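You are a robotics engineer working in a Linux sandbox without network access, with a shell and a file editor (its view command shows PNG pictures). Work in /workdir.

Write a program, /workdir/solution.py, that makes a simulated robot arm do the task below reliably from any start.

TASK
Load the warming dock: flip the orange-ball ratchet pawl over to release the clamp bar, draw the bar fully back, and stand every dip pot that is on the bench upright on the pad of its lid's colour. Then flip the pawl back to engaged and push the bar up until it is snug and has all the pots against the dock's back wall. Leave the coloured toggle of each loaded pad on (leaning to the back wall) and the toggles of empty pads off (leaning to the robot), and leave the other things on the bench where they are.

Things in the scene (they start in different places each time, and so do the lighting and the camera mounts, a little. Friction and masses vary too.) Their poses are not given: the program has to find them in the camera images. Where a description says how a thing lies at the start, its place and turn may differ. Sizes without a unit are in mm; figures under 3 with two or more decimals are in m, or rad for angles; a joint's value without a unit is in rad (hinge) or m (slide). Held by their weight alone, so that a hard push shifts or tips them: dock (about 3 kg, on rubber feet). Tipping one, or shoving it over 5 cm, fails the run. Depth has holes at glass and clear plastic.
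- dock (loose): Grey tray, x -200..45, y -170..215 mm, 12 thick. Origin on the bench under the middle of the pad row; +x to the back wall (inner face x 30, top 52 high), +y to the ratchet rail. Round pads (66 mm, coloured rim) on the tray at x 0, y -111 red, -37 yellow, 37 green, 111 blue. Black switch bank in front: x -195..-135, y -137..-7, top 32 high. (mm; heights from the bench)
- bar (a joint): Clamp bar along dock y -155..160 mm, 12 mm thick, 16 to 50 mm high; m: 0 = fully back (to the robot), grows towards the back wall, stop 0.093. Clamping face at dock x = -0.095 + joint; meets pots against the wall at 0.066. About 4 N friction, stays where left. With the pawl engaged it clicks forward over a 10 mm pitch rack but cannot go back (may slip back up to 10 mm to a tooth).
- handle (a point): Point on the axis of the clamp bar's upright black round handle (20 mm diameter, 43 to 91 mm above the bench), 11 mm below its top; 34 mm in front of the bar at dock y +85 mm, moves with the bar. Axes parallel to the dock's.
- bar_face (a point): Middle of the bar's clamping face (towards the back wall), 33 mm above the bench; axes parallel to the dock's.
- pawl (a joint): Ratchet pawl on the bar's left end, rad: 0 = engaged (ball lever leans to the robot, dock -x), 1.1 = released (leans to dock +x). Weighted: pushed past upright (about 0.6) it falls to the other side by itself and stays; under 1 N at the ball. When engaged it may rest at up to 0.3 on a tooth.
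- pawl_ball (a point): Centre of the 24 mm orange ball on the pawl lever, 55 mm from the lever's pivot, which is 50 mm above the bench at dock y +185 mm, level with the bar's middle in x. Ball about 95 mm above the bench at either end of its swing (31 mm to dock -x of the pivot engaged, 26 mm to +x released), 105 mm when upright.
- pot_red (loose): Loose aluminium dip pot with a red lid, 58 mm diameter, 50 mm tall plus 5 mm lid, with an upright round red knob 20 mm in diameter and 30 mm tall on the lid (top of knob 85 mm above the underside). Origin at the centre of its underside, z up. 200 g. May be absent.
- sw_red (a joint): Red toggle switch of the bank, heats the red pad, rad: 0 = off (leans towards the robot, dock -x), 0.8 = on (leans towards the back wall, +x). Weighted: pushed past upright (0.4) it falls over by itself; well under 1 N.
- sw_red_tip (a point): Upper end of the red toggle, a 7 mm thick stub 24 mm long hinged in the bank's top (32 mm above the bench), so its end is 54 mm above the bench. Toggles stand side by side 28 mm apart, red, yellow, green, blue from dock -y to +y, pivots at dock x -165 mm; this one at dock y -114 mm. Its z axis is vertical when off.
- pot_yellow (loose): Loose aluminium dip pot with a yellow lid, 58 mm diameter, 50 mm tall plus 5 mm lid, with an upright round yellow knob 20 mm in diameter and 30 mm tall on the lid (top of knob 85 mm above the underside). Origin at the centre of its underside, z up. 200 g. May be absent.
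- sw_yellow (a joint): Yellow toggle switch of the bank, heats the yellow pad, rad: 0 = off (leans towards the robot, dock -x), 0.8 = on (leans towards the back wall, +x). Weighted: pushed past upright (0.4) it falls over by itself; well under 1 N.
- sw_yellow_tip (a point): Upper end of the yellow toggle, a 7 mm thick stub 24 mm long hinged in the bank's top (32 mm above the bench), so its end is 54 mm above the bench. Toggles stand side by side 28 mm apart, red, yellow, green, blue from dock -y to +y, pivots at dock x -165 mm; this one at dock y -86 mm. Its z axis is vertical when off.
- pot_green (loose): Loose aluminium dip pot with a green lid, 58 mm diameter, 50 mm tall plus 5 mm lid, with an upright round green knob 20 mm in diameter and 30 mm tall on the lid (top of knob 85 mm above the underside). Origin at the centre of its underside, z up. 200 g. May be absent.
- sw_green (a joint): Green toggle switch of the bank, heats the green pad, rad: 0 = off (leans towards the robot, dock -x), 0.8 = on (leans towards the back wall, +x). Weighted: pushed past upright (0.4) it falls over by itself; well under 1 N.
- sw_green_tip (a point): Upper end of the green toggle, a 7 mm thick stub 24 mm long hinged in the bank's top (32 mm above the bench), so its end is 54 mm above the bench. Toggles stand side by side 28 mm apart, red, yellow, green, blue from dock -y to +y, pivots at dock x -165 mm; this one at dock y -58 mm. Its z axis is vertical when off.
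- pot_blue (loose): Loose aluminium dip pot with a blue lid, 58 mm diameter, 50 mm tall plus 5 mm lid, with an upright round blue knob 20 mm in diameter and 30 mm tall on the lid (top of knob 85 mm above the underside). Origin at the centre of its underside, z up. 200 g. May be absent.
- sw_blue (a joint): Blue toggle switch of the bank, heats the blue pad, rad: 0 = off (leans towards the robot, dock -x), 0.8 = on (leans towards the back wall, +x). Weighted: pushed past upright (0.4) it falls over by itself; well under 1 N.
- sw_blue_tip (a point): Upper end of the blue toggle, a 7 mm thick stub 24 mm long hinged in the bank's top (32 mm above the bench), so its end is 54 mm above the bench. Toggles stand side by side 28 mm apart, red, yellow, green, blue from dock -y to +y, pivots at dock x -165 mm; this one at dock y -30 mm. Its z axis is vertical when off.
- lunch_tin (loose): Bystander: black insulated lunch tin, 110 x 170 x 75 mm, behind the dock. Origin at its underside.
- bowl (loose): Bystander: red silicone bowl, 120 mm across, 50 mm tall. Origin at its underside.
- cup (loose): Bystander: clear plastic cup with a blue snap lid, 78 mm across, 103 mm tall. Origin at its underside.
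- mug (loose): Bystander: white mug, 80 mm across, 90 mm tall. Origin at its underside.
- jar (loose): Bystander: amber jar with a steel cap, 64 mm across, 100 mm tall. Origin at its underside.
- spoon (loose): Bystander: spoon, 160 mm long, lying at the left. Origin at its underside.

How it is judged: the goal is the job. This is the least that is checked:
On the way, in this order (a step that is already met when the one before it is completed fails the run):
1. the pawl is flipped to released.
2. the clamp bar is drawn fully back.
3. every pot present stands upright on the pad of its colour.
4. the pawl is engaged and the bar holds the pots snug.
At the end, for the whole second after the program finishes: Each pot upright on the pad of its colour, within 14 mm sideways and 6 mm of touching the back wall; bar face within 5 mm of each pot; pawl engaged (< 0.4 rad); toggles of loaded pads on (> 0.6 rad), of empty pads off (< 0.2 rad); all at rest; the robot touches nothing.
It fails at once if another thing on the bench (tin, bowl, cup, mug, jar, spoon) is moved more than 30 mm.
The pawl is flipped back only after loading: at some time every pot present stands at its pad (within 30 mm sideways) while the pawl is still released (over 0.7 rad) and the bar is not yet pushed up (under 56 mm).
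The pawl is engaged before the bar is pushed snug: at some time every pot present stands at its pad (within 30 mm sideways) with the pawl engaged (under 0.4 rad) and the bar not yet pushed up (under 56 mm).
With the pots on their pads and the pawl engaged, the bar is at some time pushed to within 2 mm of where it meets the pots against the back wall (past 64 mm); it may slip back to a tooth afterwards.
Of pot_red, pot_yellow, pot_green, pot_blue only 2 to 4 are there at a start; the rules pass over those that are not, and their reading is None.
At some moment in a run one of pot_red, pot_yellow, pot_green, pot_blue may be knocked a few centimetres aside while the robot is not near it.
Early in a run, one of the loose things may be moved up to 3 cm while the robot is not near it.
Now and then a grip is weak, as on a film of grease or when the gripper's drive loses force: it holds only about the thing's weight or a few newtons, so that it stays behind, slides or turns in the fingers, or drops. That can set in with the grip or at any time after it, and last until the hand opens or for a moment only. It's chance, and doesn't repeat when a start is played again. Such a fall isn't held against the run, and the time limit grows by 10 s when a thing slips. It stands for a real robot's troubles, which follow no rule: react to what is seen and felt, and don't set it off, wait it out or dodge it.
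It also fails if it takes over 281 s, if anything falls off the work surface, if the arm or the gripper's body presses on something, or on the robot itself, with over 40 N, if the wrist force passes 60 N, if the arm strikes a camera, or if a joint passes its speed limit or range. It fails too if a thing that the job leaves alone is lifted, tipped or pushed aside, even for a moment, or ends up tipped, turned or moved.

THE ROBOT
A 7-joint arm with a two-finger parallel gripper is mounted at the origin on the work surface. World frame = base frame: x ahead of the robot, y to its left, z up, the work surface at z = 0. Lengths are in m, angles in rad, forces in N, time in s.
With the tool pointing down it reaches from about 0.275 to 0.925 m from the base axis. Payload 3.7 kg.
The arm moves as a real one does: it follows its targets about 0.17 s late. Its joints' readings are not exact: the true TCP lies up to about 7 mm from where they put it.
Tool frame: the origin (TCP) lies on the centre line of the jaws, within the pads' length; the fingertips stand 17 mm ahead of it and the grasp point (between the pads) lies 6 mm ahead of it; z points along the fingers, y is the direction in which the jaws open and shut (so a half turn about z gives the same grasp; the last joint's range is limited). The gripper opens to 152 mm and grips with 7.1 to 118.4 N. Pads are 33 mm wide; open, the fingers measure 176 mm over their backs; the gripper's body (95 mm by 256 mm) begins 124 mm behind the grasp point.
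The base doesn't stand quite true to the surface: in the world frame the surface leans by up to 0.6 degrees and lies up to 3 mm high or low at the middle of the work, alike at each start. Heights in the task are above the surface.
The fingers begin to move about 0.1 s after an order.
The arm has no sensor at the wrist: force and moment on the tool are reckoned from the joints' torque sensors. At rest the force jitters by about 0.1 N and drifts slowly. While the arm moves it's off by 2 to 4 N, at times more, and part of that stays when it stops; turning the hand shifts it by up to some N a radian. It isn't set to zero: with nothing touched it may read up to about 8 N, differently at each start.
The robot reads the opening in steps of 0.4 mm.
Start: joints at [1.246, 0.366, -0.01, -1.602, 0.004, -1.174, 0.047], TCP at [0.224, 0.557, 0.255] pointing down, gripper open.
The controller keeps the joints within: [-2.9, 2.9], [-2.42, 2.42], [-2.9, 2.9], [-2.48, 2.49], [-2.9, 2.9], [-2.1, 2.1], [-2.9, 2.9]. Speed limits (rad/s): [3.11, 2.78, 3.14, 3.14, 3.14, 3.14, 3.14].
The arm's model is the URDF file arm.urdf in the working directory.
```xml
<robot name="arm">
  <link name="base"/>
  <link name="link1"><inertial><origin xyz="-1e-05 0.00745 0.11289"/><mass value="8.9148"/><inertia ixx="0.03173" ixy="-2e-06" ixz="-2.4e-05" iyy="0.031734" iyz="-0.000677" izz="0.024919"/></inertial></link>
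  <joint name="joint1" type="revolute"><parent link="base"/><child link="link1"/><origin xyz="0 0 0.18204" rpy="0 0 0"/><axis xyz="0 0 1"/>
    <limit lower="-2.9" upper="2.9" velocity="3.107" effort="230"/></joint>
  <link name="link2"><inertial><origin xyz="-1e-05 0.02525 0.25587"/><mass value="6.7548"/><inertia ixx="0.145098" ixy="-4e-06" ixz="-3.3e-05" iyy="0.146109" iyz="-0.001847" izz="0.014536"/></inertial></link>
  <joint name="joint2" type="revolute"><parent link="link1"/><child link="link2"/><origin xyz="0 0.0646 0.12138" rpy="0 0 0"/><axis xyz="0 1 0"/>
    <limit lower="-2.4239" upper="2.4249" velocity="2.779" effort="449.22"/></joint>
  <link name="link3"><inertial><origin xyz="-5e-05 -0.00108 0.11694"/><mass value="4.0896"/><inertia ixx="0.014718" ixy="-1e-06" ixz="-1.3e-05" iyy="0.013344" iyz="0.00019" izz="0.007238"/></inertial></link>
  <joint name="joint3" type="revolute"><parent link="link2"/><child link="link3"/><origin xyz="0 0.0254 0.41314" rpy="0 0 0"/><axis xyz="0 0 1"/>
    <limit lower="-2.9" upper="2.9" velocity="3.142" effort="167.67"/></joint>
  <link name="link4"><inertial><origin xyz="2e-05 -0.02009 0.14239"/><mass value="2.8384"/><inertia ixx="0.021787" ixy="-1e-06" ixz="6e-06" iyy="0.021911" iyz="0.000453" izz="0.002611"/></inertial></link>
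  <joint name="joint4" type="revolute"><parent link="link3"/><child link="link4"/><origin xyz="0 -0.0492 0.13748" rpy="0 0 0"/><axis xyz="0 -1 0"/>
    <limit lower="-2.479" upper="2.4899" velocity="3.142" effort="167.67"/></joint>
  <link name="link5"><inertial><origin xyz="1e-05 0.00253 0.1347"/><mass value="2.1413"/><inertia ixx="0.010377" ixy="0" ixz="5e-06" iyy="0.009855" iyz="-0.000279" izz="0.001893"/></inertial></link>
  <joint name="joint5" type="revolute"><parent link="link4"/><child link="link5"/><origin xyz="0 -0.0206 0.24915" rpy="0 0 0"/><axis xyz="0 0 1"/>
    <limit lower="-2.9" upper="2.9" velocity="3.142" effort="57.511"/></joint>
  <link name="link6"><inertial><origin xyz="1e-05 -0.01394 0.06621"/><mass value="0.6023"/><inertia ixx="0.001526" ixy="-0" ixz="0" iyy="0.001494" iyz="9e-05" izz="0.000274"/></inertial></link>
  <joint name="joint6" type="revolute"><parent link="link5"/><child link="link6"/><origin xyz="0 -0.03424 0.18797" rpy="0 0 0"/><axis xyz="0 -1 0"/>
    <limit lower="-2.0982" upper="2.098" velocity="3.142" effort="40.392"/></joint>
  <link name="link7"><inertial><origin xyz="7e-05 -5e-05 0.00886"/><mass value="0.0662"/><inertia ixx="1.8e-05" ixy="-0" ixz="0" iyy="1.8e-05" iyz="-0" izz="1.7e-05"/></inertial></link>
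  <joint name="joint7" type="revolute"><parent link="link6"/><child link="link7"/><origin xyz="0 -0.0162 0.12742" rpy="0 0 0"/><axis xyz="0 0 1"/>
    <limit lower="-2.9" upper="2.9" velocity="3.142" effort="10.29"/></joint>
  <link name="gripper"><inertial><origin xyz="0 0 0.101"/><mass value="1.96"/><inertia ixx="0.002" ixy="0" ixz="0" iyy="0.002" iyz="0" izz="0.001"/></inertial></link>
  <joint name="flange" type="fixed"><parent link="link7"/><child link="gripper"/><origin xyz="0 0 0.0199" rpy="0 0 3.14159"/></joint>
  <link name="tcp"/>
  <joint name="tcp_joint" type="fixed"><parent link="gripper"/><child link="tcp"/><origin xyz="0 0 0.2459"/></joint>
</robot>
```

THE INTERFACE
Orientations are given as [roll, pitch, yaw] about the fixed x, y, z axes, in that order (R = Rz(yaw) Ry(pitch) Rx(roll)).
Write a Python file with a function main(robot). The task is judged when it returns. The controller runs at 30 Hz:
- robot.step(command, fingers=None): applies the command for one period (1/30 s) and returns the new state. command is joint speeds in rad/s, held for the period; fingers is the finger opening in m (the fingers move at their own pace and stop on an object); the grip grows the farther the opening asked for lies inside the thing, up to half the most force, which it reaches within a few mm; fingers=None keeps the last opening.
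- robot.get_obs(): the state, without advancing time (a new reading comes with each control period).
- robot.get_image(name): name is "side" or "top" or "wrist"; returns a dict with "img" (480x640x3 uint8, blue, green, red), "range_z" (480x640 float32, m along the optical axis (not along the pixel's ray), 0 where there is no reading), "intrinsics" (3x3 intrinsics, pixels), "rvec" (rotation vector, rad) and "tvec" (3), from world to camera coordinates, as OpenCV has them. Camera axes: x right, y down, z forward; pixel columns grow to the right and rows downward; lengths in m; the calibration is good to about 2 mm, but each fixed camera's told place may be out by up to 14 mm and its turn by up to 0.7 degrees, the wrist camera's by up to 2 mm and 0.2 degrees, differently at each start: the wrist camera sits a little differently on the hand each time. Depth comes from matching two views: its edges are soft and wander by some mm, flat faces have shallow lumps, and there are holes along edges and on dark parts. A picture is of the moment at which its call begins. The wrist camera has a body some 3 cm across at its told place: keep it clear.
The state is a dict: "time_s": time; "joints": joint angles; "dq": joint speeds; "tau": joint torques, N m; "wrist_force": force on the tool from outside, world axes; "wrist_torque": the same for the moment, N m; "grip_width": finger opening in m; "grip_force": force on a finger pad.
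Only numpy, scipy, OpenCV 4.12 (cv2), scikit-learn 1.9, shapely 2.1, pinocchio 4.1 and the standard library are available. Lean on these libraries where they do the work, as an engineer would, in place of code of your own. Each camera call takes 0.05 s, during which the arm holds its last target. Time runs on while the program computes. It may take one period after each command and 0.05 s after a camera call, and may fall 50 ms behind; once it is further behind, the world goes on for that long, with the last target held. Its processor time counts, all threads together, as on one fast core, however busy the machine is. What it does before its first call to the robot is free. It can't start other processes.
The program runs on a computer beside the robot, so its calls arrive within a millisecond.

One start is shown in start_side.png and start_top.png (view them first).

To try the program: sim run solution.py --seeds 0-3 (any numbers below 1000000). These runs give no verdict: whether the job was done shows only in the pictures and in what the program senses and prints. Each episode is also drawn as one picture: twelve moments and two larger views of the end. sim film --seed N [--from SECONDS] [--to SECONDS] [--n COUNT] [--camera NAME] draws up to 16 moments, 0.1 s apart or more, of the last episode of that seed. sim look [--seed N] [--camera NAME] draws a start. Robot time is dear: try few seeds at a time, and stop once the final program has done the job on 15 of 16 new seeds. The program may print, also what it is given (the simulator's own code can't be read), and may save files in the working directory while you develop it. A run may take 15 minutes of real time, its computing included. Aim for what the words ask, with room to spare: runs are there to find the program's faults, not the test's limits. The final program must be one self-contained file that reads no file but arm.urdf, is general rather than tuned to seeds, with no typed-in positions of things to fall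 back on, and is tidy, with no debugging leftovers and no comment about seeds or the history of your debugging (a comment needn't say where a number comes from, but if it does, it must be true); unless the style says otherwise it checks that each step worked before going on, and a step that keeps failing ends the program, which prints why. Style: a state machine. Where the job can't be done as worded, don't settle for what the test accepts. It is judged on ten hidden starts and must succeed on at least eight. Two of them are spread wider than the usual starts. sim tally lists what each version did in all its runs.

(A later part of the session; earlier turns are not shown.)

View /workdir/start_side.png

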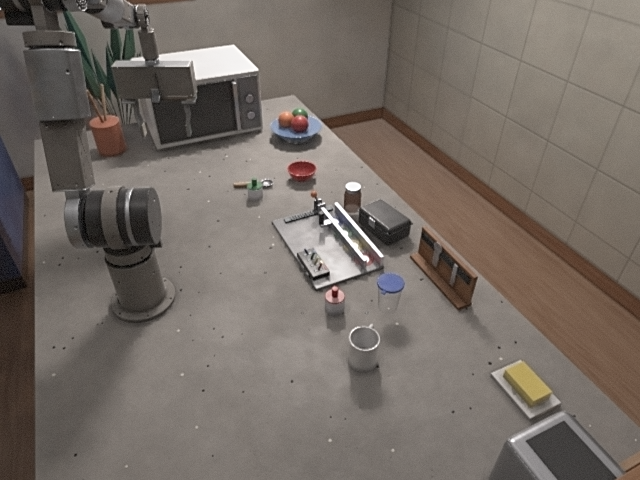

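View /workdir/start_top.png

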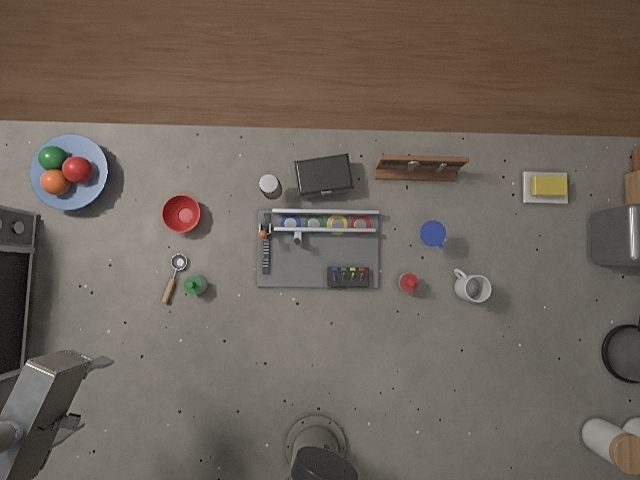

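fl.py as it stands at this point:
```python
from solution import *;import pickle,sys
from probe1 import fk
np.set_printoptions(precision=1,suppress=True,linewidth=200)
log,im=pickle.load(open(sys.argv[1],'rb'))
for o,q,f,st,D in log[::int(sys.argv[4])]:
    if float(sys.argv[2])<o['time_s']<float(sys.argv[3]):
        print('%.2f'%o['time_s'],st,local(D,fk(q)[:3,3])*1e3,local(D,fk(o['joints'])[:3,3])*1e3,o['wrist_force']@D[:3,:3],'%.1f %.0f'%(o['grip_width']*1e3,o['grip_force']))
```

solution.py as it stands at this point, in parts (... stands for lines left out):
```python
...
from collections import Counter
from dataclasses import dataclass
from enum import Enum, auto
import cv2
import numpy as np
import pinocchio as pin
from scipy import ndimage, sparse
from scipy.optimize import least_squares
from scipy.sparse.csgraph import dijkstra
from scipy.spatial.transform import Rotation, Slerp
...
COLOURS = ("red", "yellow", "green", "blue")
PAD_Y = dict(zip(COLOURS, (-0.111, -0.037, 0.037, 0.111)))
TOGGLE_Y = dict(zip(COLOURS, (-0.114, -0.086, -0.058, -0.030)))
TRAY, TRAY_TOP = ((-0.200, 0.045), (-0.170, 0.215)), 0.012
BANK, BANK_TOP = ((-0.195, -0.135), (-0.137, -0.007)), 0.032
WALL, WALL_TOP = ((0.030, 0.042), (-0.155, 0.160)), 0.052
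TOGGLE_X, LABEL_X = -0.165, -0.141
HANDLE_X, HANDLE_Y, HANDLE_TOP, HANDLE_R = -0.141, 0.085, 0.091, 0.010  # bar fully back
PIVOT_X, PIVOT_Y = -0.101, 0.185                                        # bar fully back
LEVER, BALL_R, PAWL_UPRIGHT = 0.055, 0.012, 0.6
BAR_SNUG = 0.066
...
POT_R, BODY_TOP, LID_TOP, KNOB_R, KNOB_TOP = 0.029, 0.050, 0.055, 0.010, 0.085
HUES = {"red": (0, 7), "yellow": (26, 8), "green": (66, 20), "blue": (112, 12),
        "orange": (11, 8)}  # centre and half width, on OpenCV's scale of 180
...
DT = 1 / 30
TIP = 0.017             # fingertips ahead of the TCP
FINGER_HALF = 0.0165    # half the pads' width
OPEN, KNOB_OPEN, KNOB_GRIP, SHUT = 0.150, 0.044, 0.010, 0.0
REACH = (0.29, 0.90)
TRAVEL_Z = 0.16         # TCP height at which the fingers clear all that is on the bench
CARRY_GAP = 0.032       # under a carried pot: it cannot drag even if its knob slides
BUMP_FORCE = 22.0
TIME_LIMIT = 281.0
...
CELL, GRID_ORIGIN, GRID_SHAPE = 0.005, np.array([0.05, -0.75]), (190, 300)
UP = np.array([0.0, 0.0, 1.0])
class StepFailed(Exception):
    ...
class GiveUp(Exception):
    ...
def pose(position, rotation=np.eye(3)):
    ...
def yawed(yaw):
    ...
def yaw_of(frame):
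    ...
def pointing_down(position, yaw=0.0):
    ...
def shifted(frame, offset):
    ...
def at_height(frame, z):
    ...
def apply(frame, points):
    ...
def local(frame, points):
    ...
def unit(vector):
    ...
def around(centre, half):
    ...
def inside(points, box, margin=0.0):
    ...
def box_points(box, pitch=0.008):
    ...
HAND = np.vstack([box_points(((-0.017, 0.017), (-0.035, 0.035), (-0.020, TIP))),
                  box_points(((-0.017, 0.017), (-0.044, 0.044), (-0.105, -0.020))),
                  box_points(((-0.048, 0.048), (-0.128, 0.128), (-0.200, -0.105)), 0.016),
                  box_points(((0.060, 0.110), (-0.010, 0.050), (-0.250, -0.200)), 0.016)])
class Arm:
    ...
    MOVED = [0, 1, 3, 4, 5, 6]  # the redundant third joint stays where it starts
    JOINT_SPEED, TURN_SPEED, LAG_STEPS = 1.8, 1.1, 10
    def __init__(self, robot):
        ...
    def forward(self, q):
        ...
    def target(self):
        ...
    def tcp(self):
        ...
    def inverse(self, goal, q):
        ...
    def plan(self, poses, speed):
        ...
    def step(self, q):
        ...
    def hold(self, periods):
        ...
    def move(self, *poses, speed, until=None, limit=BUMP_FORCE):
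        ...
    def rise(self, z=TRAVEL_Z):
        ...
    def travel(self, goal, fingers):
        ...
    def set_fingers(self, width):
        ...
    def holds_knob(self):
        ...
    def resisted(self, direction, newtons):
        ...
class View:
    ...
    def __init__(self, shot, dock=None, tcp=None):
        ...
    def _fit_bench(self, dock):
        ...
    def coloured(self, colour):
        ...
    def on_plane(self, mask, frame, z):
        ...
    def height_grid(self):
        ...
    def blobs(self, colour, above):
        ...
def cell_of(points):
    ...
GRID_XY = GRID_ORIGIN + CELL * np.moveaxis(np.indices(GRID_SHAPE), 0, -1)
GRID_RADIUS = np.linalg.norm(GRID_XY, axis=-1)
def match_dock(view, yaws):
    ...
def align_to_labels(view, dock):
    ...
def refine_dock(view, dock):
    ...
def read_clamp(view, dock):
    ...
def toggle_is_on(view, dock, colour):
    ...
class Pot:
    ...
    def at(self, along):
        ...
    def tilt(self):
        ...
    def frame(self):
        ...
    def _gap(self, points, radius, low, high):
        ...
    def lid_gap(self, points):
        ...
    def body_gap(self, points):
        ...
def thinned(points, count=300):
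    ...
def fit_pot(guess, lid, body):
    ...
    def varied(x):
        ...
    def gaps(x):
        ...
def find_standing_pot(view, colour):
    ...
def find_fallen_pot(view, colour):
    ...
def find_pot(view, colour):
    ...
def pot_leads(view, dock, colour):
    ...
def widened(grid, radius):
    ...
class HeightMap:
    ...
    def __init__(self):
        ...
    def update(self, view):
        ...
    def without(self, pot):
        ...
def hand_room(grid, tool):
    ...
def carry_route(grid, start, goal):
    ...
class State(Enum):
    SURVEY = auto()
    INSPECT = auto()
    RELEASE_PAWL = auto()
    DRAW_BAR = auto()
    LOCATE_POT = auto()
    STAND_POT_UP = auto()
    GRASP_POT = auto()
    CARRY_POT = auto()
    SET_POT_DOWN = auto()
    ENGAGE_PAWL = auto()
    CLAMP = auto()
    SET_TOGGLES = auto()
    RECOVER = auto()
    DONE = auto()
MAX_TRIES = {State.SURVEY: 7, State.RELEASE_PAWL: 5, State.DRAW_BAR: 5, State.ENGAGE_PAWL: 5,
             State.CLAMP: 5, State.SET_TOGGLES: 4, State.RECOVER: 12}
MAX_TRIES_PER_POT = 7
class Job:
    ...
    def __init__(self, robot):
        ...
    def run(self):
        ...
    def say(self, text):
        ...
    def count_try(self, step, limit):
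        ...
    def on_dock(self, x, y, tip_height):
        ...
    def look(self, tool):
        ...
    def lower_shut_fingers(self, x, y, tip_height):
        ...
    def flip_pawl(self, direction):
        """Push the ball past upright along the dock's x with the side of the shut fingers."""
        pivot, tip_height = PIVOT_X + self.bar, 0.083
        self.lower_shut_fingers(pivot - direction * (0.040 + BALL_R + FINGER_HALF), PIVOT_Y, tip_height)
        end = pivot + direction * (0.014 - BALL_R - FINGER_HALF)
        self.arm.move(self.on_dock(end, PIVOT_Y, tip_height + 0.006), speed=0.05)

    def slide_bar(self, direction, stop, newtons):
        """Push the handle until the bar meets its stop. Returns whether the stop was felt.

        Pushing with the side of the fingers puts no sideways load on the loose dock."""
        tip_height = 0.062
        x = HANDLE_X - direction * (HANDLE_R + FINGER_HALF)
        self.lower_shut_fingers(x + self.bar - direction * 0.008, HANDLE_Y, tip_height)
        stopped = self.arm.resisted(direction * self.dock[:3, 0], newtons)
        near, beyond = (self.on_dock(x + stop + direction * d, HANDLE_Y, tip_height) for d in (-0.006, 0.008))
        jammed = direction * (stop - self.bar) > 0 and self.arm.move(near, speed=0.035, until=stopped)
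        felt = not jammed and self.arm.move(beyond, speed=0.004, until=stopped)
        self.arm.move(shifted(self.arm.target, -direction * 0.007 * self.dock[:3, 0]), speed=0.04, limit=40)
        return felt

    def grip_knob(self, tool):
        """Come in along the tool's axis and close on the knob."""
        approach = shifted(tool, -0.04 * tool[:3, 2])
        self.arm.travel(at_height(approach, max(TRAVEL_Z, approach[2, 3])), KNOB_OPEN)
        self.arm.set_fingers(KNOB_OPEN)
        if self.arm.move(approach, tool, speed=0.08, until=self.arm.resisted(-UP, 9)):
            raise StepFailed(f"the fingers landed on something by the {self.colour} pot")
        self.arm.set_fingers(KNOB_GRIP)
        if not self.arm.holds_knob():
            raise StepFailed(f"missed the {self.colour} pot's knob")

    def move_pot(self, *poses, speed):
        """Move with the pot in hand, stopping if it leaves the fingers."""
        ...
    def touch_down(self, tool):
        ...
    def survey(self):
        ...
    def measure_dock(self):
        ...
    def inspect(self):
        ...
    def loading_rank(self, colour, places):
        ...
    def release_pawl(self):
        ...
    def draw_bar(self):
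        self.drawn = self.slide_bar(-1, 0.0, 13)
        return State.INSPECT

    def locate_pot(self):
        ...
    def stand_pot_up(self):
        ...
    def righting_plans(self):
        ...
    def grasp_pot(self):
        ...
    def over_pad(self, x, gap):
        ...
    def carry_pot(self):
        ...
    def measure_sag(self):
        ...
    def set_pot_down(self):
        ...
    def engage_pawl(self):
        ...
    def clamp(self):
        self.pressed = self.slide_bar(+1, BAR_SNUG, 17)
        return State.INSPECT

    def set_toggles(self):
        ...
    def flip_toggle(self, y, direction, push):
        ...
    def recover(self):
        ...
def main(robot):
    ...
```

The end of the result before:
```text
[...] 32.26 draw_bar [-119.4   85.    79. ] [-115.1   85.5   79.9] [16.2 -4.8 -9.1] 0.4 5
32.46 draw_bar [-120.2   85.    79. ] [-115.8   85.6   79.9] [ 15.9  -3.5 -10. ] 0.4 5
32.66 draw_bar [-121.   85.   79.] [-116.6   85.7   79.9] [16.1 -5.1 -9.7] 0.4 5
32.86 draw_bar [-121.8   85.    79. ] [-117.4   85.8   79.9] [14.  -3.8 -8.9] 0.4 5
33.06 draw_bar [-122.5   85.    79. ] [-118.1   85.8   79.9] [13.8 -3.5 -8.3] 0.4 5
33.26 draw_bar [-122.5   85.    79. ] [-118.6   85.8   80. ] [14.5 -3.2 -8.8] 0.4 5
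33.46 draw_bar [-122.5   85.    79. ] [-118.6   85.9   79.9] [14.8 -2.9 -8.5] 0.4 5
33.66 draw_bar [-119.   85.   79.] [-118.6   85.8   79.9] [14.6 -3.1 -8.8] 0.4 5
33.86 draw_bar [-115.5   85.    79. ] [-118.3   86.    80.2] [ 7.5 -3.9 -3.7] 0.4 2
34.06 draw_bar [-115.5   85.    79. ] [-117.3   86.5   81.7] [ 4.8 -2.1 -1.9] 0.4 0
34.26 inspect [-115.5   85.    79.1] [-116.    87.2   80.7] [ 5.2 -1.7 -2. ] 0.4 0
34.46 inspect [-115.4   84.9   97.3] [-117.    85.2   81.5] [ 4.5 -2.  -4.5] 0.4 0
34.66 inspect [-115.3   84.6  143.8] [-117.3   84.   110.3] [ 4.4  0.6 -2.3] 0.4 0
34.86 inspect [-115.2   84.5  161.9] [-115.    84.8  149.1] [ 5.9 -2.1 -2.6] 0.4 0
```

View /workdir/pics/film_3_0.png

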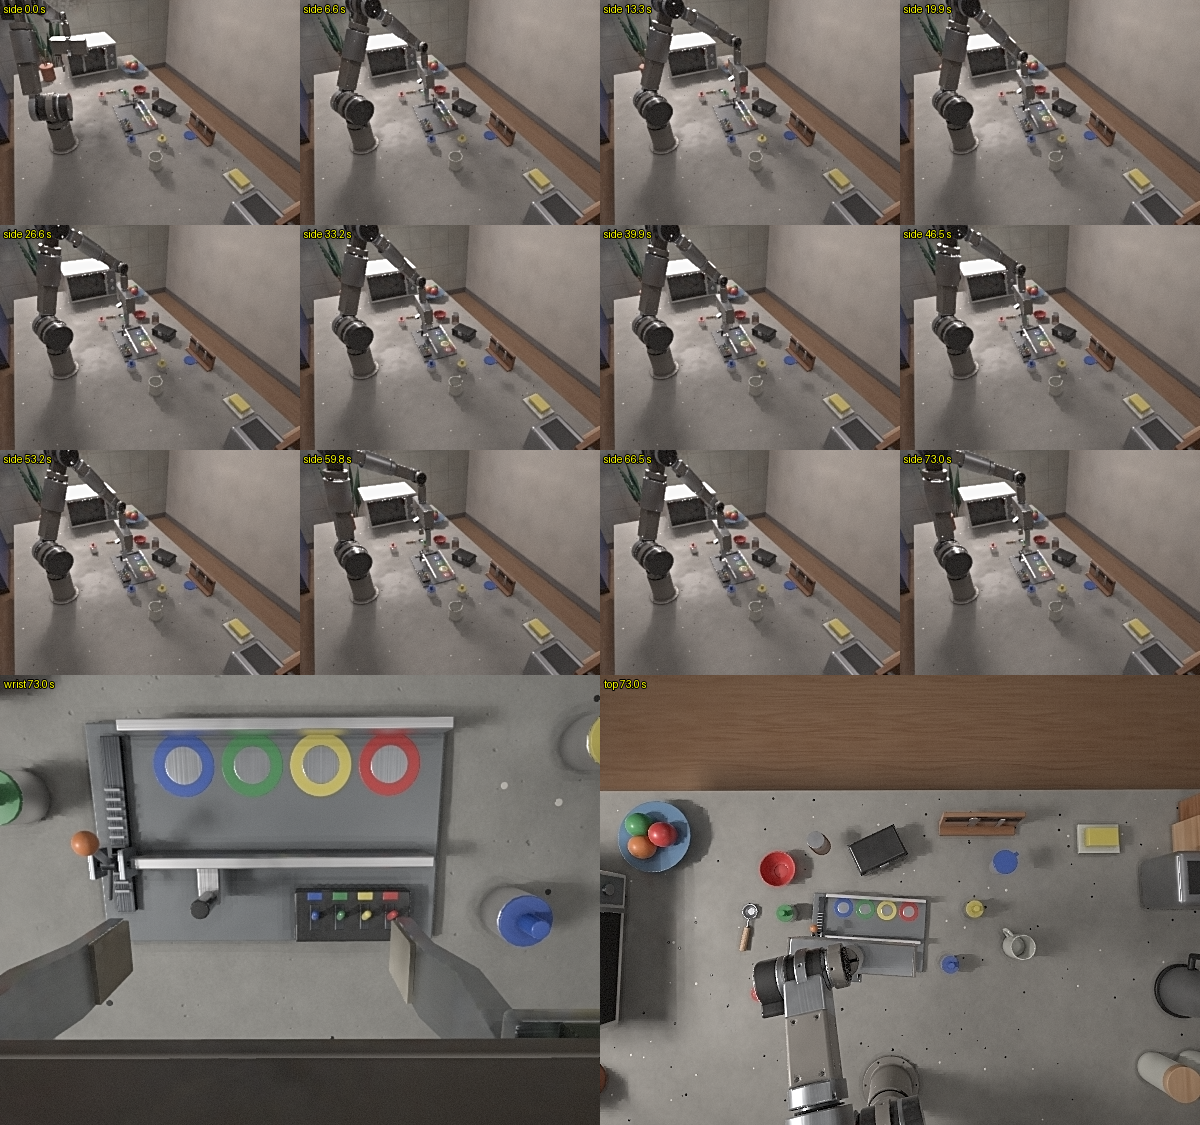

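```bash
cd /workdir; python3 -c "
from solution import *;import pickle
np.set_printoptions(precision=2,suppress=True,linewidth=200)
log,im=pickle.load(open('data/run_43939.pkl','rb'))
p=None
for o,q,f,st,D in log:
    if D is not p: print(o['time_s'],D[:3,3]*1e3,np.degrees(yaw_of(D)));p=D
for o,q,f,st,D in log[::5]:
    if 30<o['time_s']<34.3: print('%.1f'%o['time_s'],(o['joints']-q)*1e3,o['wrist_force'],o['wrist_torque'],o['tau'])
"
```

```text
0.8833 [610.    39.99   0.  ] -6.0003389969180345
3.8583 [601.35  35.71  -1.1 ] -5.548283693679955
11.675 [601.22  35.93  -1.06] -5.535691692890965
25.625 [595.77  37.92  -1.08] -5.140457585367977
37.0917 [591.15  39.93  -1.1 ] -4.807467874762933
48.6667 [586.5   42.08  -1.12] -4.463354633904309
60.2167 [581.67  44.11  -1.18] -4.160726560840267
30.0 [-0.36 -0.04 -0.68  1.86 -0.59 -0.48 -0.41] [ 5.16 -1.25 -2.89] [-0.37 -0.83 -0.26] [ 19.23 -85.12  -1.58   0.36   2.88   1.13   0.51]
30.2 [-0.39 -0.04 -0.68  1.86 -0.58 -0.48 -0.41] [ 5.42 -1.38 -2.7 ] [-0.34 -0.87 -0.26] [ 19.23 -85.14  -0.65   0.08   3.14   1.03   0.5 ]
30.4 [-0.39 -0.04 -0.67  1.86 -0.56 -0.47 -0.41] [ 5.87 -1.69 -3.15] [-0.4  -0.96 -0.29] [ 19.44 -85.18   0.44  -0.1    3.45   0.92   0.47]
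30.5 [-0.39 -0.05 -0.67  1.87 -0.54 -0.47 -0.42] [ 6.33 -2.21 -2.67] [-0.49 -1.04 -0.32] [ 19.8  -84.87   1.77  -0.34   3.79   0.86   0.44]
30.7 [-0.4  -0.06 -0.68  1.87 -0.53 -0.47 -0.41] [ 6.01 -1.94 -2.28] [-0.4  -0.97 -0.28] [ 19.53 -84.57   2.44  -0.35   3.92   0.9    0.49]
30.9 [-0.39 -0.06 -0.68  1.87 -0.51 -0.48 -0.41] [ 5.98 -1.86 -1.39] [-0.38 -1.   -0.31] [ 19.58 -84.04   3.45  -0.62   4.15   0.87   0.48]
31.0 [-0.42 -0.06 -0.69  1.92 -0.53 -0.19 -0.44] [ 6.51 -3.21 -2.01] [-0.67 -1.16 -0.28] [ 20.11 -84.1    4.71  -0.52   4.45   0.84   0.48]
31.2 [-0.69 -0.02 -0.73  2.21 -0.59  0.7  -0.52] [ 9.3  -4.85 -3.71] [-1.1  -1.9  -0.25] [ 21.51 -84.52   5.66  -1.51   4.67   0.1    0.53]
31.4 [-0.98  0.02 -0.78  2.49 -0.66  1.62 -0.6 ] [12.27 -6.79 -5.52] [-1.64 -2.67 -0.24] [ 22.91 -84.96   6.22  -2.47   4.8   -0.67   0.54]
31.5 [-1.32  0.08 -0.82  2.77 -0.7   2.59 -0.69] [14.   -8.1  -7.01] [-2.   -3.14 -0.21] [ 23.81 -85.34   6.07  -2.93   4.73  -1.13   0.57]
31.7 [-1.66  0.13 -0.86  3.07 -0.75  3.55 -0.77] [15.92 -9.48 -8.16] [-2.38 -3.68 -0.17] [ 24.86 -85.6    6.11  -3.53   4.71  -1.61   0.63]
31.9 [-1.71  0.17 -0.83  3.23 -0.69  4.   -0.71] [16.23 -8.46 -8.11] [-2.04 -3.73 -0.22] [ 24.33 -85.43   6.31  -4.04   4.79  -1.84   0.57]
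32.0 [-1.56  0.17 -0.8   3.3  -0.65  4.25 -0.66] [16.5  -6.91 -8.5 ] [-1.69 -3.81 -0.23] [ 23.67 -85.33   6.01  -4.52   4.7   -2.15   0.55]
32.2 [-1.45  0.18 -0.79  3.36 -0.61  4.47 -0.62] [15.88 -6.74 -8.78] [-1.62 -3.7  -0.22] [ 23.49 -85.54   6.24  -4.07   4.73  -1.97   0.56]
32.4 [-1.34  0.18 -0.78  3.42 -0.58  4.62 -0.59] [15.46 -5.37 -8.71] [-1.32 -3.61 -0.18] [ 22.62 -85.41   5.68  -4.01   4.52  -1.92   0.61]
32.5 [-1.27  0.2  -0.77  3.46 -0.56  4.74 -0.57] [15.24 -5.46 -9.99] [-1.37 -3.54 -0.19] [ 22.7  -86.06   5.96  -3.47   4.58  -1.83   0.61]
32.7 [-1.2   0.19 -0.75  3.48 -0.53  4.83 -0.55] [14.95 -5.94 -9.22] [-1.34 -3.6  -0.2 ] [ 22.86 -85.51   6.38  -3.77   4.69  -1.88   0.58]
32.9 [-1.15  0.19 -0.75  3.51 -0.51  4.89 -0.53] [13.66 -5.1  -8.82] [-1.18 -3.33 -0.14] [ 22.28 -85.4    6.05  -3.1    4.52  -1.49   0.64]
33.0 [-1.1   0.18 -0.76  3.48 -0.48  4.96 -0.52] [13.7  -4.6  -8.58] [-1.05 -3.32 -0.14] [ 21.95 -85.07   5.86  -3.24   4.45  -1.53   0.64]
33.2 [-0.72 -0.32 -0.74  2.63 -0.48  5.27 -0.2 ] [14.34 -4.27 -8.35] [-0.98 -3.43 -0.16] [ 21.75 -84.38   5.84  -3.59   4.47  -1.75   0.6 ]
33.4 [-0.63 -0.43 -0.75  2.43 -0.49  5.41 -0.11] [14.52 -4.45 -8.59] [-1.   -3.48 -0.18] [ 21.95 -84.81   5.85  -3.83   4.49  -1.85   0.61]
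33.5 [-0.55 -0.54 -0.74  2.2  -0.48  5.53 -0.01] [14.49 -4.25 -8.48] [-0.99 -3.47 -0.17] [ 21.71 -84.45   5.81  -3.6    4.44  -1.85   0.62]
33.7 [ 3.25 -6.06 -0.74 -7.77 -0.6   9.96  3.86] [14.29 -4.2  -8.76] [-1.   -3.47 -0.17] [ 11.42 -59.43   5.85  10.5    4.5   -3.1   -0.01]
33.9 [  5.19  -8.89  -0.74 -12.17  -0.57  11.67   5.38] [ 7.18 -4.62 -3.64] [-1.03 -1.48 -0.18] [  2.7  -33.21   5.96  25.1    4.62  -4.59  -0.95]
34.0 [ 5.23 -8.89 -0.69 -7.63 -0.47  4.7   2.63] [ 3.49 -3.12 -2.14] [-0.62 -0.58 -0.22] [-5.09 -6.09  7.01 26.9   4.86 -3.03 -1.02]
34.2 [ 5.23 -5.84 -0.68 -2.52 -0.47  2.02  1.21] [ 4.55 -1.96 -2.4 ] [-0.44 -0.72 -0.24] [-16.5  -11.1    7.47  25.82   4.94  -3.48  -1.03]
```

```bash
cd /workdir; cat > ed.py <<'E'
def sub(*pairs):
    s=open('solution.py').read()
    for a,b in zip(pairs[::2],pairs[1::2]):
        assert s.count(a)==1,(s.count(a),a); s=s.replace(a,b)
    open('solution.py','w').write(s)
def between(a,b,new):
    s=open('solution.py').read(); assert s.count(a)==1,a
    i=s.index(a);j=s.index(b,i); open('solution.py','w').write(s[:i]+new+s[j:])
E
python3 - <<'E'
from ed import *
between("    def slide_bar(","    def grip_knob(",'''    def slide_bar(self, direction, stop, newtons):
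        """Push the handle until the bar is at its stop and resists, or just beyond.

        The dock slides under little more force than the bar does, so the stroke is
        bounded by position, and made with the side of the fingers, which cannot drag
        the dock sideways."""
        tip_height, ahead = 0.062, direction * self.dock[:3, 0]
        x = HANDLE_X - direction * (HANDLE_R + FINGER_HALF)
        self.lower_shut_fingers(x + self.bar - direction * 0.008, HANDLE_Y, tip_height)
        resists, jammed = self.arm.resisted(ahead, newtons), self.arm.resisted(ahead, 20)

        def arrived():
            past = direction * (local(self.dock, self.arm.tcp[:3, 3])[0] - x - stop)
            return past > 0.002 or (past > 0 and resists()) or jammed()

        for offset, speed in ((-0.008, 0.035), (0.010, 0.006)):
            if self.arm.move(self.on_dock(x + stop + direction * offset, HANDLE_Y, tip_height),
                             speed=speed, until=arrived, limit=32):
                break
        self.arm.move(shifted(self.arm.target, -0.009 * ahead), speed=0.04, limit=2 * BUMP_FORCE)

''')
sub("        self.drawn = self.slide_bar(-1, 0.0, 13)\n","        self.slide_bar(-1, 0.0, 8)\n        self.drawn = True\n",
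"        self.pressed = self.slide_bar(+1, BAR_SNUG, 17)\n","        self.slide_bar(+1, BAR_SNUG, 15)\n        self.pressed = True\n")
E
cat solution.py hook.py > dev.py; time sim run dev.py --seeds 0
```

```text
seed 0: ran (130.61 s, 3.38 s of it while the program computed)
  peaks (forces smoothed over 0.04 s; joint_speed as a share of its limit): {'wrist_N': 16.39, 'joint_speed': 0.26}
  printed:
       0.0 s  on the bench: red, yellow, green, blue
       3.2 s  bar 85.8 mm, pawl 0.22 rad
      11.0 s  bar 86.5 mm, pawl 1.10 rad
      23.5 s  bar 1.6 mm, pawl 1.09 rad
      40.9 s  bar 1.7 mm, pawl 1.08 rad, yellow at +1.7 +1.4 mm
      58.1 s  bar 1.4 mm, pawl 1.08 rad, green at +1.4 +2.0 mm, yellow at +2.1 +1.6 mm
      78.9 s  bar 1.5 mm, pawl 1.08 rad, green at +0.9 +1.5 mm, red at +1.6 +1.7 mm, yellow at +1.8 +1.6 mm
      99.9 s  bar 1.3 mm, pawl 1.09 rad, blue at +0.1 +2.0 mm, green at +1.1 +2.1 mm, red at +1.7 +1.8 mm, yellow at +1.5 +1.5 mm
     102.5 s  on the bench: no pots
     105.6 s  bar 1.5 mm, pawl 1.09 rad, blue at +0.4 +1.9 mm, green at +1.3 +1.8 mm, red at +1.3 +1.9 mm, yellow at +1.6 +1.3 mm
     113.3 s  bar 1.2 mm, pawl 0.14 rad, blue at +0.3 +2.5 mm, green at +1.0 +1.9 mm, red at +1.6 +2.4 mm, yellow at +1.9 +1.4 mm
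     124.7 s  bar 67.0 mm, pawl 0.20 rad, blue at +0.6 +3.2 mm, green at +1.7 +2.3 mm, red at +2.0 +2.2 mm, yellow at +1.8 +1.8 mm
     126.6 s  toggles to flip: none
     129.0 s  bar 67.1 mm, pawl 0.20 rad, blue at +0.9 +3.1 mm, green at +1.8 +2.4 mm, red at +1.8 +2.0 mm, yellow at +2.1 +1.5 mm
     129.0 s  done: blue, green, red, yellow loaded, clamped and switched on
    data/run_43939.pkl
seed 0 drawn, picture: /workdir/pics/film_4_0.png
1 run

real	3m4.011s
user	0m0.034s
sys	0m0.012s
```

View /workdir/pics/film_4_0.png

```bash
cd /workdir; python3 fl.py data/run_43939.pkl 28 40 6; python3 fl.py data/run_43939.pkl 117 123 4
```

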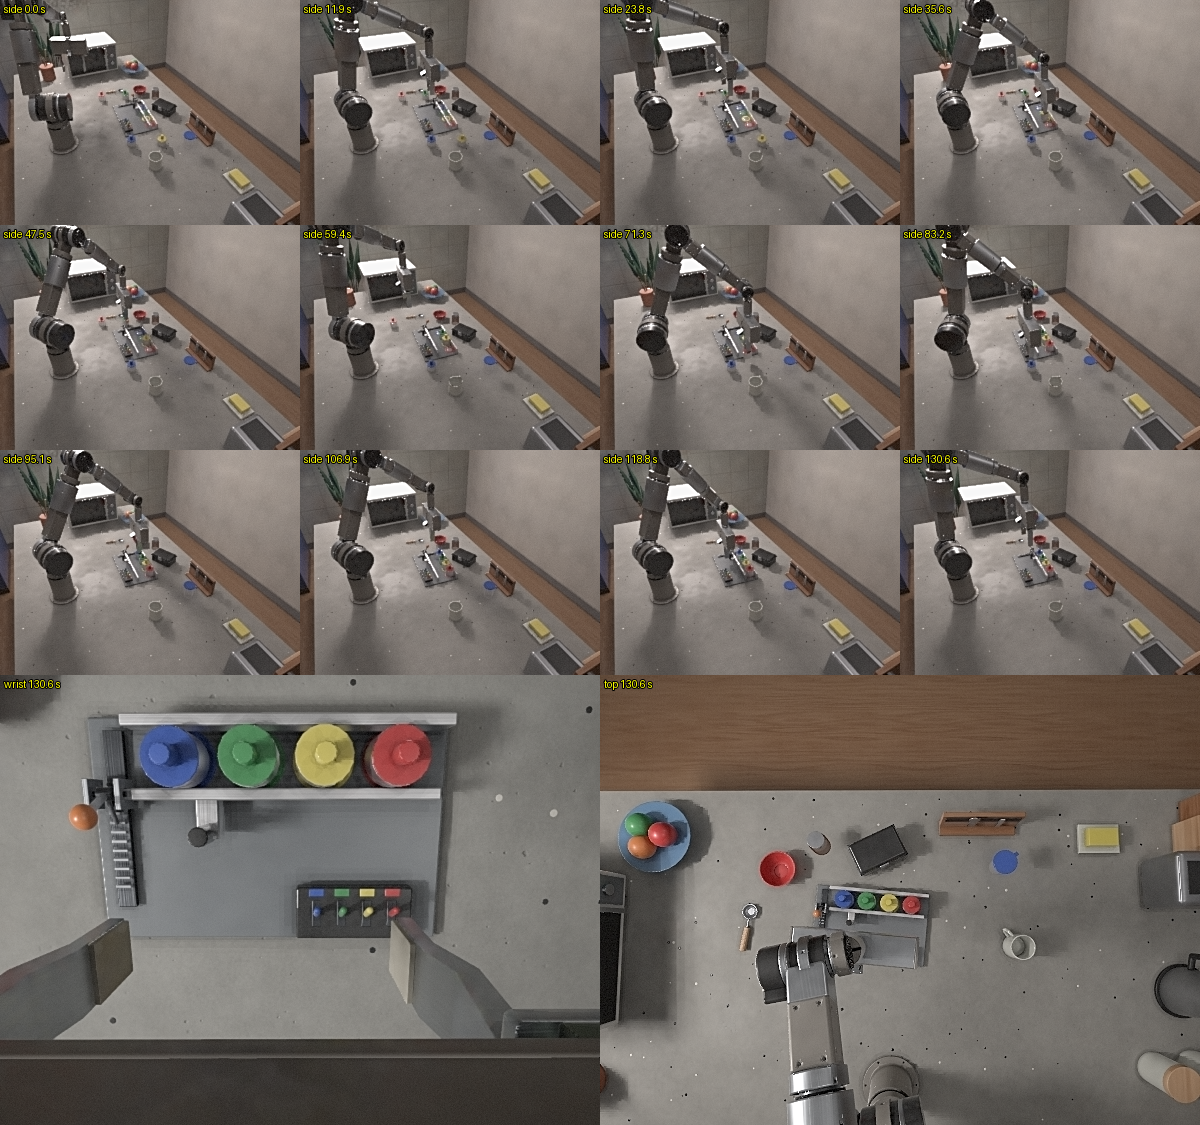

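```text
28.18 grasp_pot [   5.8 -319.2  159.1] [   1.5 -319.9  157.5] [ 4.6 -1.7 -4.8] 44.6 0
28.38 grasp_pot [   5.8 -319.2  159.1] [   5.4 -319.7  159.1] [ 6.  -1.5 -2.2] 43.9 0
28.57 grasp_pot [   5.8 -319.2  159.1] [   6.  -319.4  159.6] [ 6.6 -2.1 -3. ] 43.9 0
28.77 grasp_pot [   5.8 -319.2  159.1] [   6.2 -319.5  159.7] [ 6.4 -0.7 -3.1] 43.9 0
28.98 grasp_pot [   5.8 -319.1  155.1] [   6.2 -319.6  159.7] [ 6.  -0.8 -3.1] 43.9 0
29.18 grasp_pot [   5.8 -319.   139.4] [  10.1 -320.8  153.8] [ 5.5 -1.8 -2.9] 43.9 0
29.38 grasp_pot [   5.7 -318.9  123.6] [   7.4 -319.9  135.2] [ 4.3 -1.2 -4.5] 43.9 0
29.57 grasp_pot [   5.7 -318.9  107.9] [   6.5 -319.6  118.6] [ 3.3 -0.6 -2.9] 43.9 0
29.77 grasp_pot [   5.6 -318.9   92.1] [   6.3 -319.5  102.8] [ 3.1 -0.5 -3.2] 43.9 0
29.98 grasp_pot [   5.6 -318.9   78.4] [   6.2 -319.5   87.1] [ 5.5 -1.4 -2.7] 43.9 0
30.18 grasp_pot [   5.6 -318.9   77.6] [   5.8 -319.3   78.8] [ 5.8 -0.7 -2.3] 43.9 0
30.38 grasp_pot [   5.6 -318.9   77.6] [   6.3 -319.5   78.5] [ 5.9 -0.9 -2.4] 43.9 0
30.57 grasp_pot [   5.6 -318.9   77.6] [   6.2 -319.5   78.5] [ 5.9 -1.3 -2.5] 30.1 0
30.77 carry_pot [   5.6 -318.9   77.6] [   6.2 -319.5   78.5] [ 4.8 -1.  -3.7] 19.0 59
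30.98 carry_pot [   5.6 -319.    84.2] [   6.2 -319.5   78.4] [ 4.8 -1.4 -3.4] 19.0 59
31.18 carry_pot [   5.7 -319.1  100. ] [  -0.  -317.5   82.6] [ 5.  -0.8 -7.5] 19.0 59
31.38 carry_pot [   5.8 -319.2  115.8] [   4.5 -318.9  104.1] [ 4.  -1.2 -5.1] 19.0 59
31.57 carry_pot [   5.8 -319.2  122.4] [   6.6 -318.9  120. ] [ 4.3 -2.5 -3.7] 19.0 59
31.77 carry_pot [   5.8 -319.2  122.4] [   6.5 -318.8  122.7] [ 4.8 -1.8 -4.4] 19.0 59
31.98 carry_pot [   5.8 -319.2  122.4] [   6.5 -318.8  122.9] [ 5.4 -1.9 -4.4] 19.0 59
32.17 carry_pot [   5.2 -303.4  122.2] [   6.9 -317.6  123.6] [ 3.9 -5.2 -4.2] 19.0 59
32.38 carry_pot [   1.9 -270.   122.1] [   5.7 -293.8  124.5] [ 5.6 -2.6 -3.4] 19.0 59
32.58 carry_pot [ -11.2 -240.   123. ] [  -0.2 -258.3  123.9] [ 6.3 -2.1 -5.6] 19.0 59
32.77 carry_pot [ -28.4 -211.8  124.3] [ -18.3 -229.4  124.6] [ 3.7 -2.7 -4.3] 19.0 59
32.98 carry_pot [ -31.9 -178.4  125. ] [ -28.  -198.7  126.2] [ 5.  -1.5 -2.5] 19.0 59
33.17 carry_pot [ -33.8 -144.8  125.2] [ -31.9 -165.2  125.6] [ 5.7 -3.1 -3.2] 19.0 59
33.38 carry_pot [ -33.3 -111.2  125.2] [ -31.9 -131.6  125.7] [ 5.1  0.3 -3.4] 19.0 59
33.58 carry_pot [-32.1 -77.7 125.2] [-32.4 -98.  125.6] [ 4.8 -2.2 -5.8] 19.0 59
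33.77 carry_pot [-21.7 -46.9 125.2] [-31.4 -65.2 126.6] [ 1.6 -1.5 -4. ] 19.0 59
33.98 carry_pot [-15.1 -37.2 125. ] [-16.9 -41.3 128. ] [ 5.7 -1.  -6.5] 19.0 59
34.17 carry_pot [-15.1 -37.2 125. ] [-15.1 -37.2 125.5] [ 4.8 -1.  -4.1] 19.0 59
34.42 set_pot_down [-15.1 -37.2 125. ] [-14.5 -37.1 125.8] [ 5.9 -2.2 -4.7] 19.0 59
34.62 set_pot_down [-14.  -37.1 117.2] [-15.  -37.2 124.1] [ 5.8 -1.1 -3.5] 19.0 59
34.83 set_pot_down [-12.2 -37.  105.6] [ -9.1 -35.1 115.6] [ 6.4 -2.2 -3.7] 19.0 59
35.02 set_pot_down [-11.3 -37.   99.8] [ -9.9 -35.7 103.6] [ 3.8 -0.7 -6.3] 19.0 59
35.23 set_pot_down [-11.3 -37.   99.8] [-10.3 -36.3 100.7] [ 5.  -1.7 -6. ] 19.0 59
35.42 set_pot_down [-11.2 -37.   99.7] [-10.5 -36.4 100.5] [ 5.  -2.6 -5.9] 19.0 59
35.62 set_pot_down [ -5.  -37.   96.1] [-11.  -37.3  98.6] [ 5.2 -2.  -4.7] 19.0 59
35.83 set_pot_down [ -1.3 -37.   93.8] [ -6.6 -36.6  93.4] [ 2.7 -2.3 -4. ] 19.0 59
36.02 set_pot_down [ -1.3 -37.   93.8] [ -2.4 -36.   93.7] [ 4.5 -2.6 -1.3] 19.0 59
36.23 set_pot_down [ -1.3 -37.   93.8] [ -1.  -35.8  94.1] [ 6.7 -0.7 -3.5] 19.0 59
36.42 set_pot_down [ -1.3 -37.   92.5] [ -0.9 -35.8  94.2] [ 5.6 -1.  -4.2] 19.0 59
36.62 set_pot_down [ -1.3 -37.   91.2] [  0.2 -36.5  93.5] [ 4.  -1.  -4.3] 19.0 59
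36.83 set_pot_down [ -1.3 -37.   89.8] [  0.8 -37.2  91.9] [ 4.9 -1.4 -3.5] 19.0 59
37.02 set_pot_down [ -1.3 -37.   88.4] [  1.5 -37.2  90.9] [ 5.1 -1.  -5.4] 19.0 59
37.23 set_pot_down [ -1.3 -37.   87. ] [  2.3 -37.2  90. ] [ 5.3 -4.5  4.2] 19.0 59
37.42 set_pot_down [ -1.3 -37.   87.5] [  2.4 -37.2  89.9] [ 4.  -6.3 11.8] 19.0 59
37.62 set_pot_down [ -1.3 -37.   87.5] [  2.4 -37.2  89.9] [ 3.9 -6.5 11.7] 19.0 59
37.83 set_pot_down [ -1.3 -37.   87.5] [  2.4 -37.2  89.9] [ 4.  -6.4 11.5] 19.0 59
38.02 set_pot_down [ -1.3 -37.   87.5] [  1.2 -37.3  89.1] [ 4.  -1.7 -2.1] 42.8 0
38.23 inspect [ -1.3 -37.   87.5] [  0.1 -37.4  88.6] [ 5.8 -3.6 -2.9] 43.9 0
38.42 inspect [ -1.3 -37.   94.6] [ -0.1 -37.5  88.5] [ 6.9 -2.9 -2.8] 43.9 0
38.62 inspect [ -1.1 -37.3 135.9] [ -8.2 -38.7 100.6] [ 3.5 -1.  -6.3] 43.9 0
38.83 inspect [ -1.  -37.4 160.3] [ -4.5 -38.4 140.4] [ 5.2 -0.7 -1.9] 43.9 0
39.02 inspect [ -1.  -37.4 160.8] [ -2.3 -38.1 156.7] [ 4.6 -1.3 -1.9] 43.9 0
39.23 inspect [ -1.  -37.4 160.8] [ -1.5 -38.  159.5] [ 3.3 -0.1 -3.5] 43.9 0
39.42 inspect [ -2.5 -36.6 162.4] [ -1.  -37.9 160.9] [ 4.9 -1.  -3.1] 58.0 0
39.62 inspect [-25.1 -25.5 185.3] [ -3.8 -36.9 171.6] [ 7.6 -1.5 -3.4] 101.9 0
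39.83 inspect [-73.4  -5.4 233.8] [-38.2 -20.8 206. ] [ 6.8 -0.2 -4.2] 144.7 0
117.03 clamp [-166.2   85.    79. ] [-174.    85.    77.9] [ 2.9 -2.2 -2.8] 0.4 0
117.16 clamp [-161.6   85.    79. ] [-167.8   86.4   78.1] [ 4.8 -2.1 -3.2] 0.4 0
117.29 clamp [-156.9   85.    79. ] [-163.2   85.6   78.5] [-0.   1.6 -3.5] 0.4 2
117.42 clamp [-152.3   85.    79. ] [-158.1   85.3   78.6] [ 0.3 -0.3 -3.6] 0.4 2
117.56 clamp [-147.7   85.    79. ] [-153.5   85.1   78.7] [-0.   1.8 -5.8] 0.4 2
117.69 clamp [-143.1   85.    79. ] [-148.6   85.    78.7] [ 0.1  1.  -4.9] 0.4 2
117.83 clamp [-138.4   85.    79. ] [-144.1   84.8   78.7] [-0.6 -0.7 -3.3] 0.4 2
117.96 clamp [-133.8   85.    79. ] [-139.1   84.8   78.8] [ 1.3  2.  -5.3] 0.4 2
118.09 clamp [-129.2   85.    79. ] [-134.3   84.6   78.9] [-0.9  1.5 -5. ] 0.4 2
118.22 clamp [-124.5   85.    79. ] [-129.2   84.6   79. ] [-1.  -0.5 -7.6] 0.4 2
118.36 clamp [-119.9   85.    79. ] [-124.4   84.5   79.2] [ 0.2  0.5 -8.2] 0.4 3
118.49 clamp [-115.3   85.    79. ] [-119.5   84.5   79.2] [ 1.1 -2.8 -7. ] 0.4 2
118.62 clamp [-110.8   85.    79. ] [-114.8   84.4   79.4] [-0.5 -1.  -5.8] 0.4 3
118.76 clamp [-109.5   85.    79. ] [-110.5   84.4   79.4] [ 1.1 -4.3 -7.1] 0.4 2
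118.89 clamp [-109.5   85.    79. ] [-108.9   84.4   79.4] [-0.1 -2.9 -7.2] 0.4 2
119.03 clamp [-109.5   85.    79. ] [-108.7   84.4   79.6] [ 0.6 -3.7 -7.3] 0.4 2
119.16 clamp [-109.5   85.    79. ] [-108.7   84.5   79.6] [ 0.5 -4.9 -7. ] 0.4 2
119.29 clamp [-108.8   85.    79. ] [-108.7   84.7   79.6] [ 0.2 -7.3 -7.3] 0.4 3
119.42 clamp [-108.   85.   79.] [-107.8   85.1   80.1] [ 0.3 -6.5 -7. ] 0.4 3
119.56 clamp [-107.2   85.    79. ] [-107.3   85.    80. ] [ 0.6 -6.  -5.1] 0.4 2
119.69 clamp [-106.4   85.    79. ] [-106.4   84.9   79.9] [-0.8 -5.3 -4.2] 0.4 3
119.83 clamp [-105.6   85.    79. ] [-105.6   84.9   79.9] [-0.6 -5.5 -4.5] 0.4 3
119.96 clamp [-104.9   85.    79. ] [-104.8   84.9   79.9] [-0.6 -5.2 -4.4] 0.4 3
120.09 clamp [-104.1   85.    79. ] [-104.    84.9   79.9] [-0.4 -4.6 -4.5] 0.4 3
120.22 clamp [-103.3   85.    79. ] [-103.2   84.9   79.9] [ 0.5 -4.8 -3.8] 0.4 3
120.36 clamp [-102.5   85.    79. ] [-102.4   84.9   79.9] [ 0.2 -4.  -4.8] 0.4 3
120.49 clamp [-101.7   85.    79. ] [-101.6   84.9   79.9] [ 1.3 -3.5 -6.4] 0.4 3
120.62 clamp [-100.9   85.    79. ] [-100.7   84.9   79.9] [ 1.  -4.2 -4.3] 0.4 3
120.76 clamp [-100.1   85.    79. ] [-100.1   85.    79.8] [ 0.8 -6.3 -3.8] 0.4 3
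120.89 clamp [-99.3  85.   79. ] [-99.3  85.   79.8] [ 0.7 -5.5 -3.2] 0.4 3
121.03 clamp [-99.7  85.   79. ] [-98.8  85.   79.7] [-0.1 -5.8 -2. ] 0.4 3
121.16 clamp [-99.9  85.   79. ] [-98.7  85.   79.7] [ 0.  -6.1 -2.1] 0.4 2
121.29 clamp [-99.9  85.   79. ] [-98.7  85.   79.7] [ 0.5 -6.  -2.4] 0.4 2
121.42 clamp [-99.9  85.   79. ] [-98.7  85.   79.7] [ 0.3 -6.  -2. ] 0.4 2
121.56 clamp [-102.5   85.    79. ] [-98.7  85.   79.7] [ 0.4 -6.  -2. ] 0.4 2
121.69 clamp [-107.5   85.    79. ] [-98.7  85.   79.7] [ 0.4 -6.1 -2.1] 0.4 2
121.83 clamp [-108.9   85.    79. ] [-101.6   83.8   77.9] [ 4.8 -2.5 -5. ] 0.4 0
121.96 clamp [-108.9   85.    79. ] [-105.4   82.5   77.8] [ 5.4 -0.5 -3.3] 0.4 0
122.09 clamp [-108.9   85.    79. ] [-106.7   83.5   79. ] [ 5.3 -3.  -3.3] 0.4 0
122.22 inspect [-108.9   85.    79.1] [-107.5   84.5   79.5] [ 6.2 -2.6 -4.1] 0.4 0
122.36 inspect [-108.9   85.    86.3] [-107.5   85.2   80.4] [ 5.1 -3.5 -5.1] 0.4 0
122.49 inspect [-108.8   84.8  112.3] [-112.2   83.3   88.2] [ 3.6 -2.8 -4. ] 0.4 0
122.62 inspect [-108.7   84.6  143.8] [-113.    83.   112.6] [ 5.6 -2.7 -1.9] 0.4 0
122.76 inspect [-108.7   84.5  160.4] [-111.2   83.7  141. ] [ 4.2 -1.3 -1.4] 0.4 0
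122.89 inspect [-108.7   84.5  162. ] [-110.3   84.1  157. ] [ 4.2 -0.7 -2.3] 0.4 0
```

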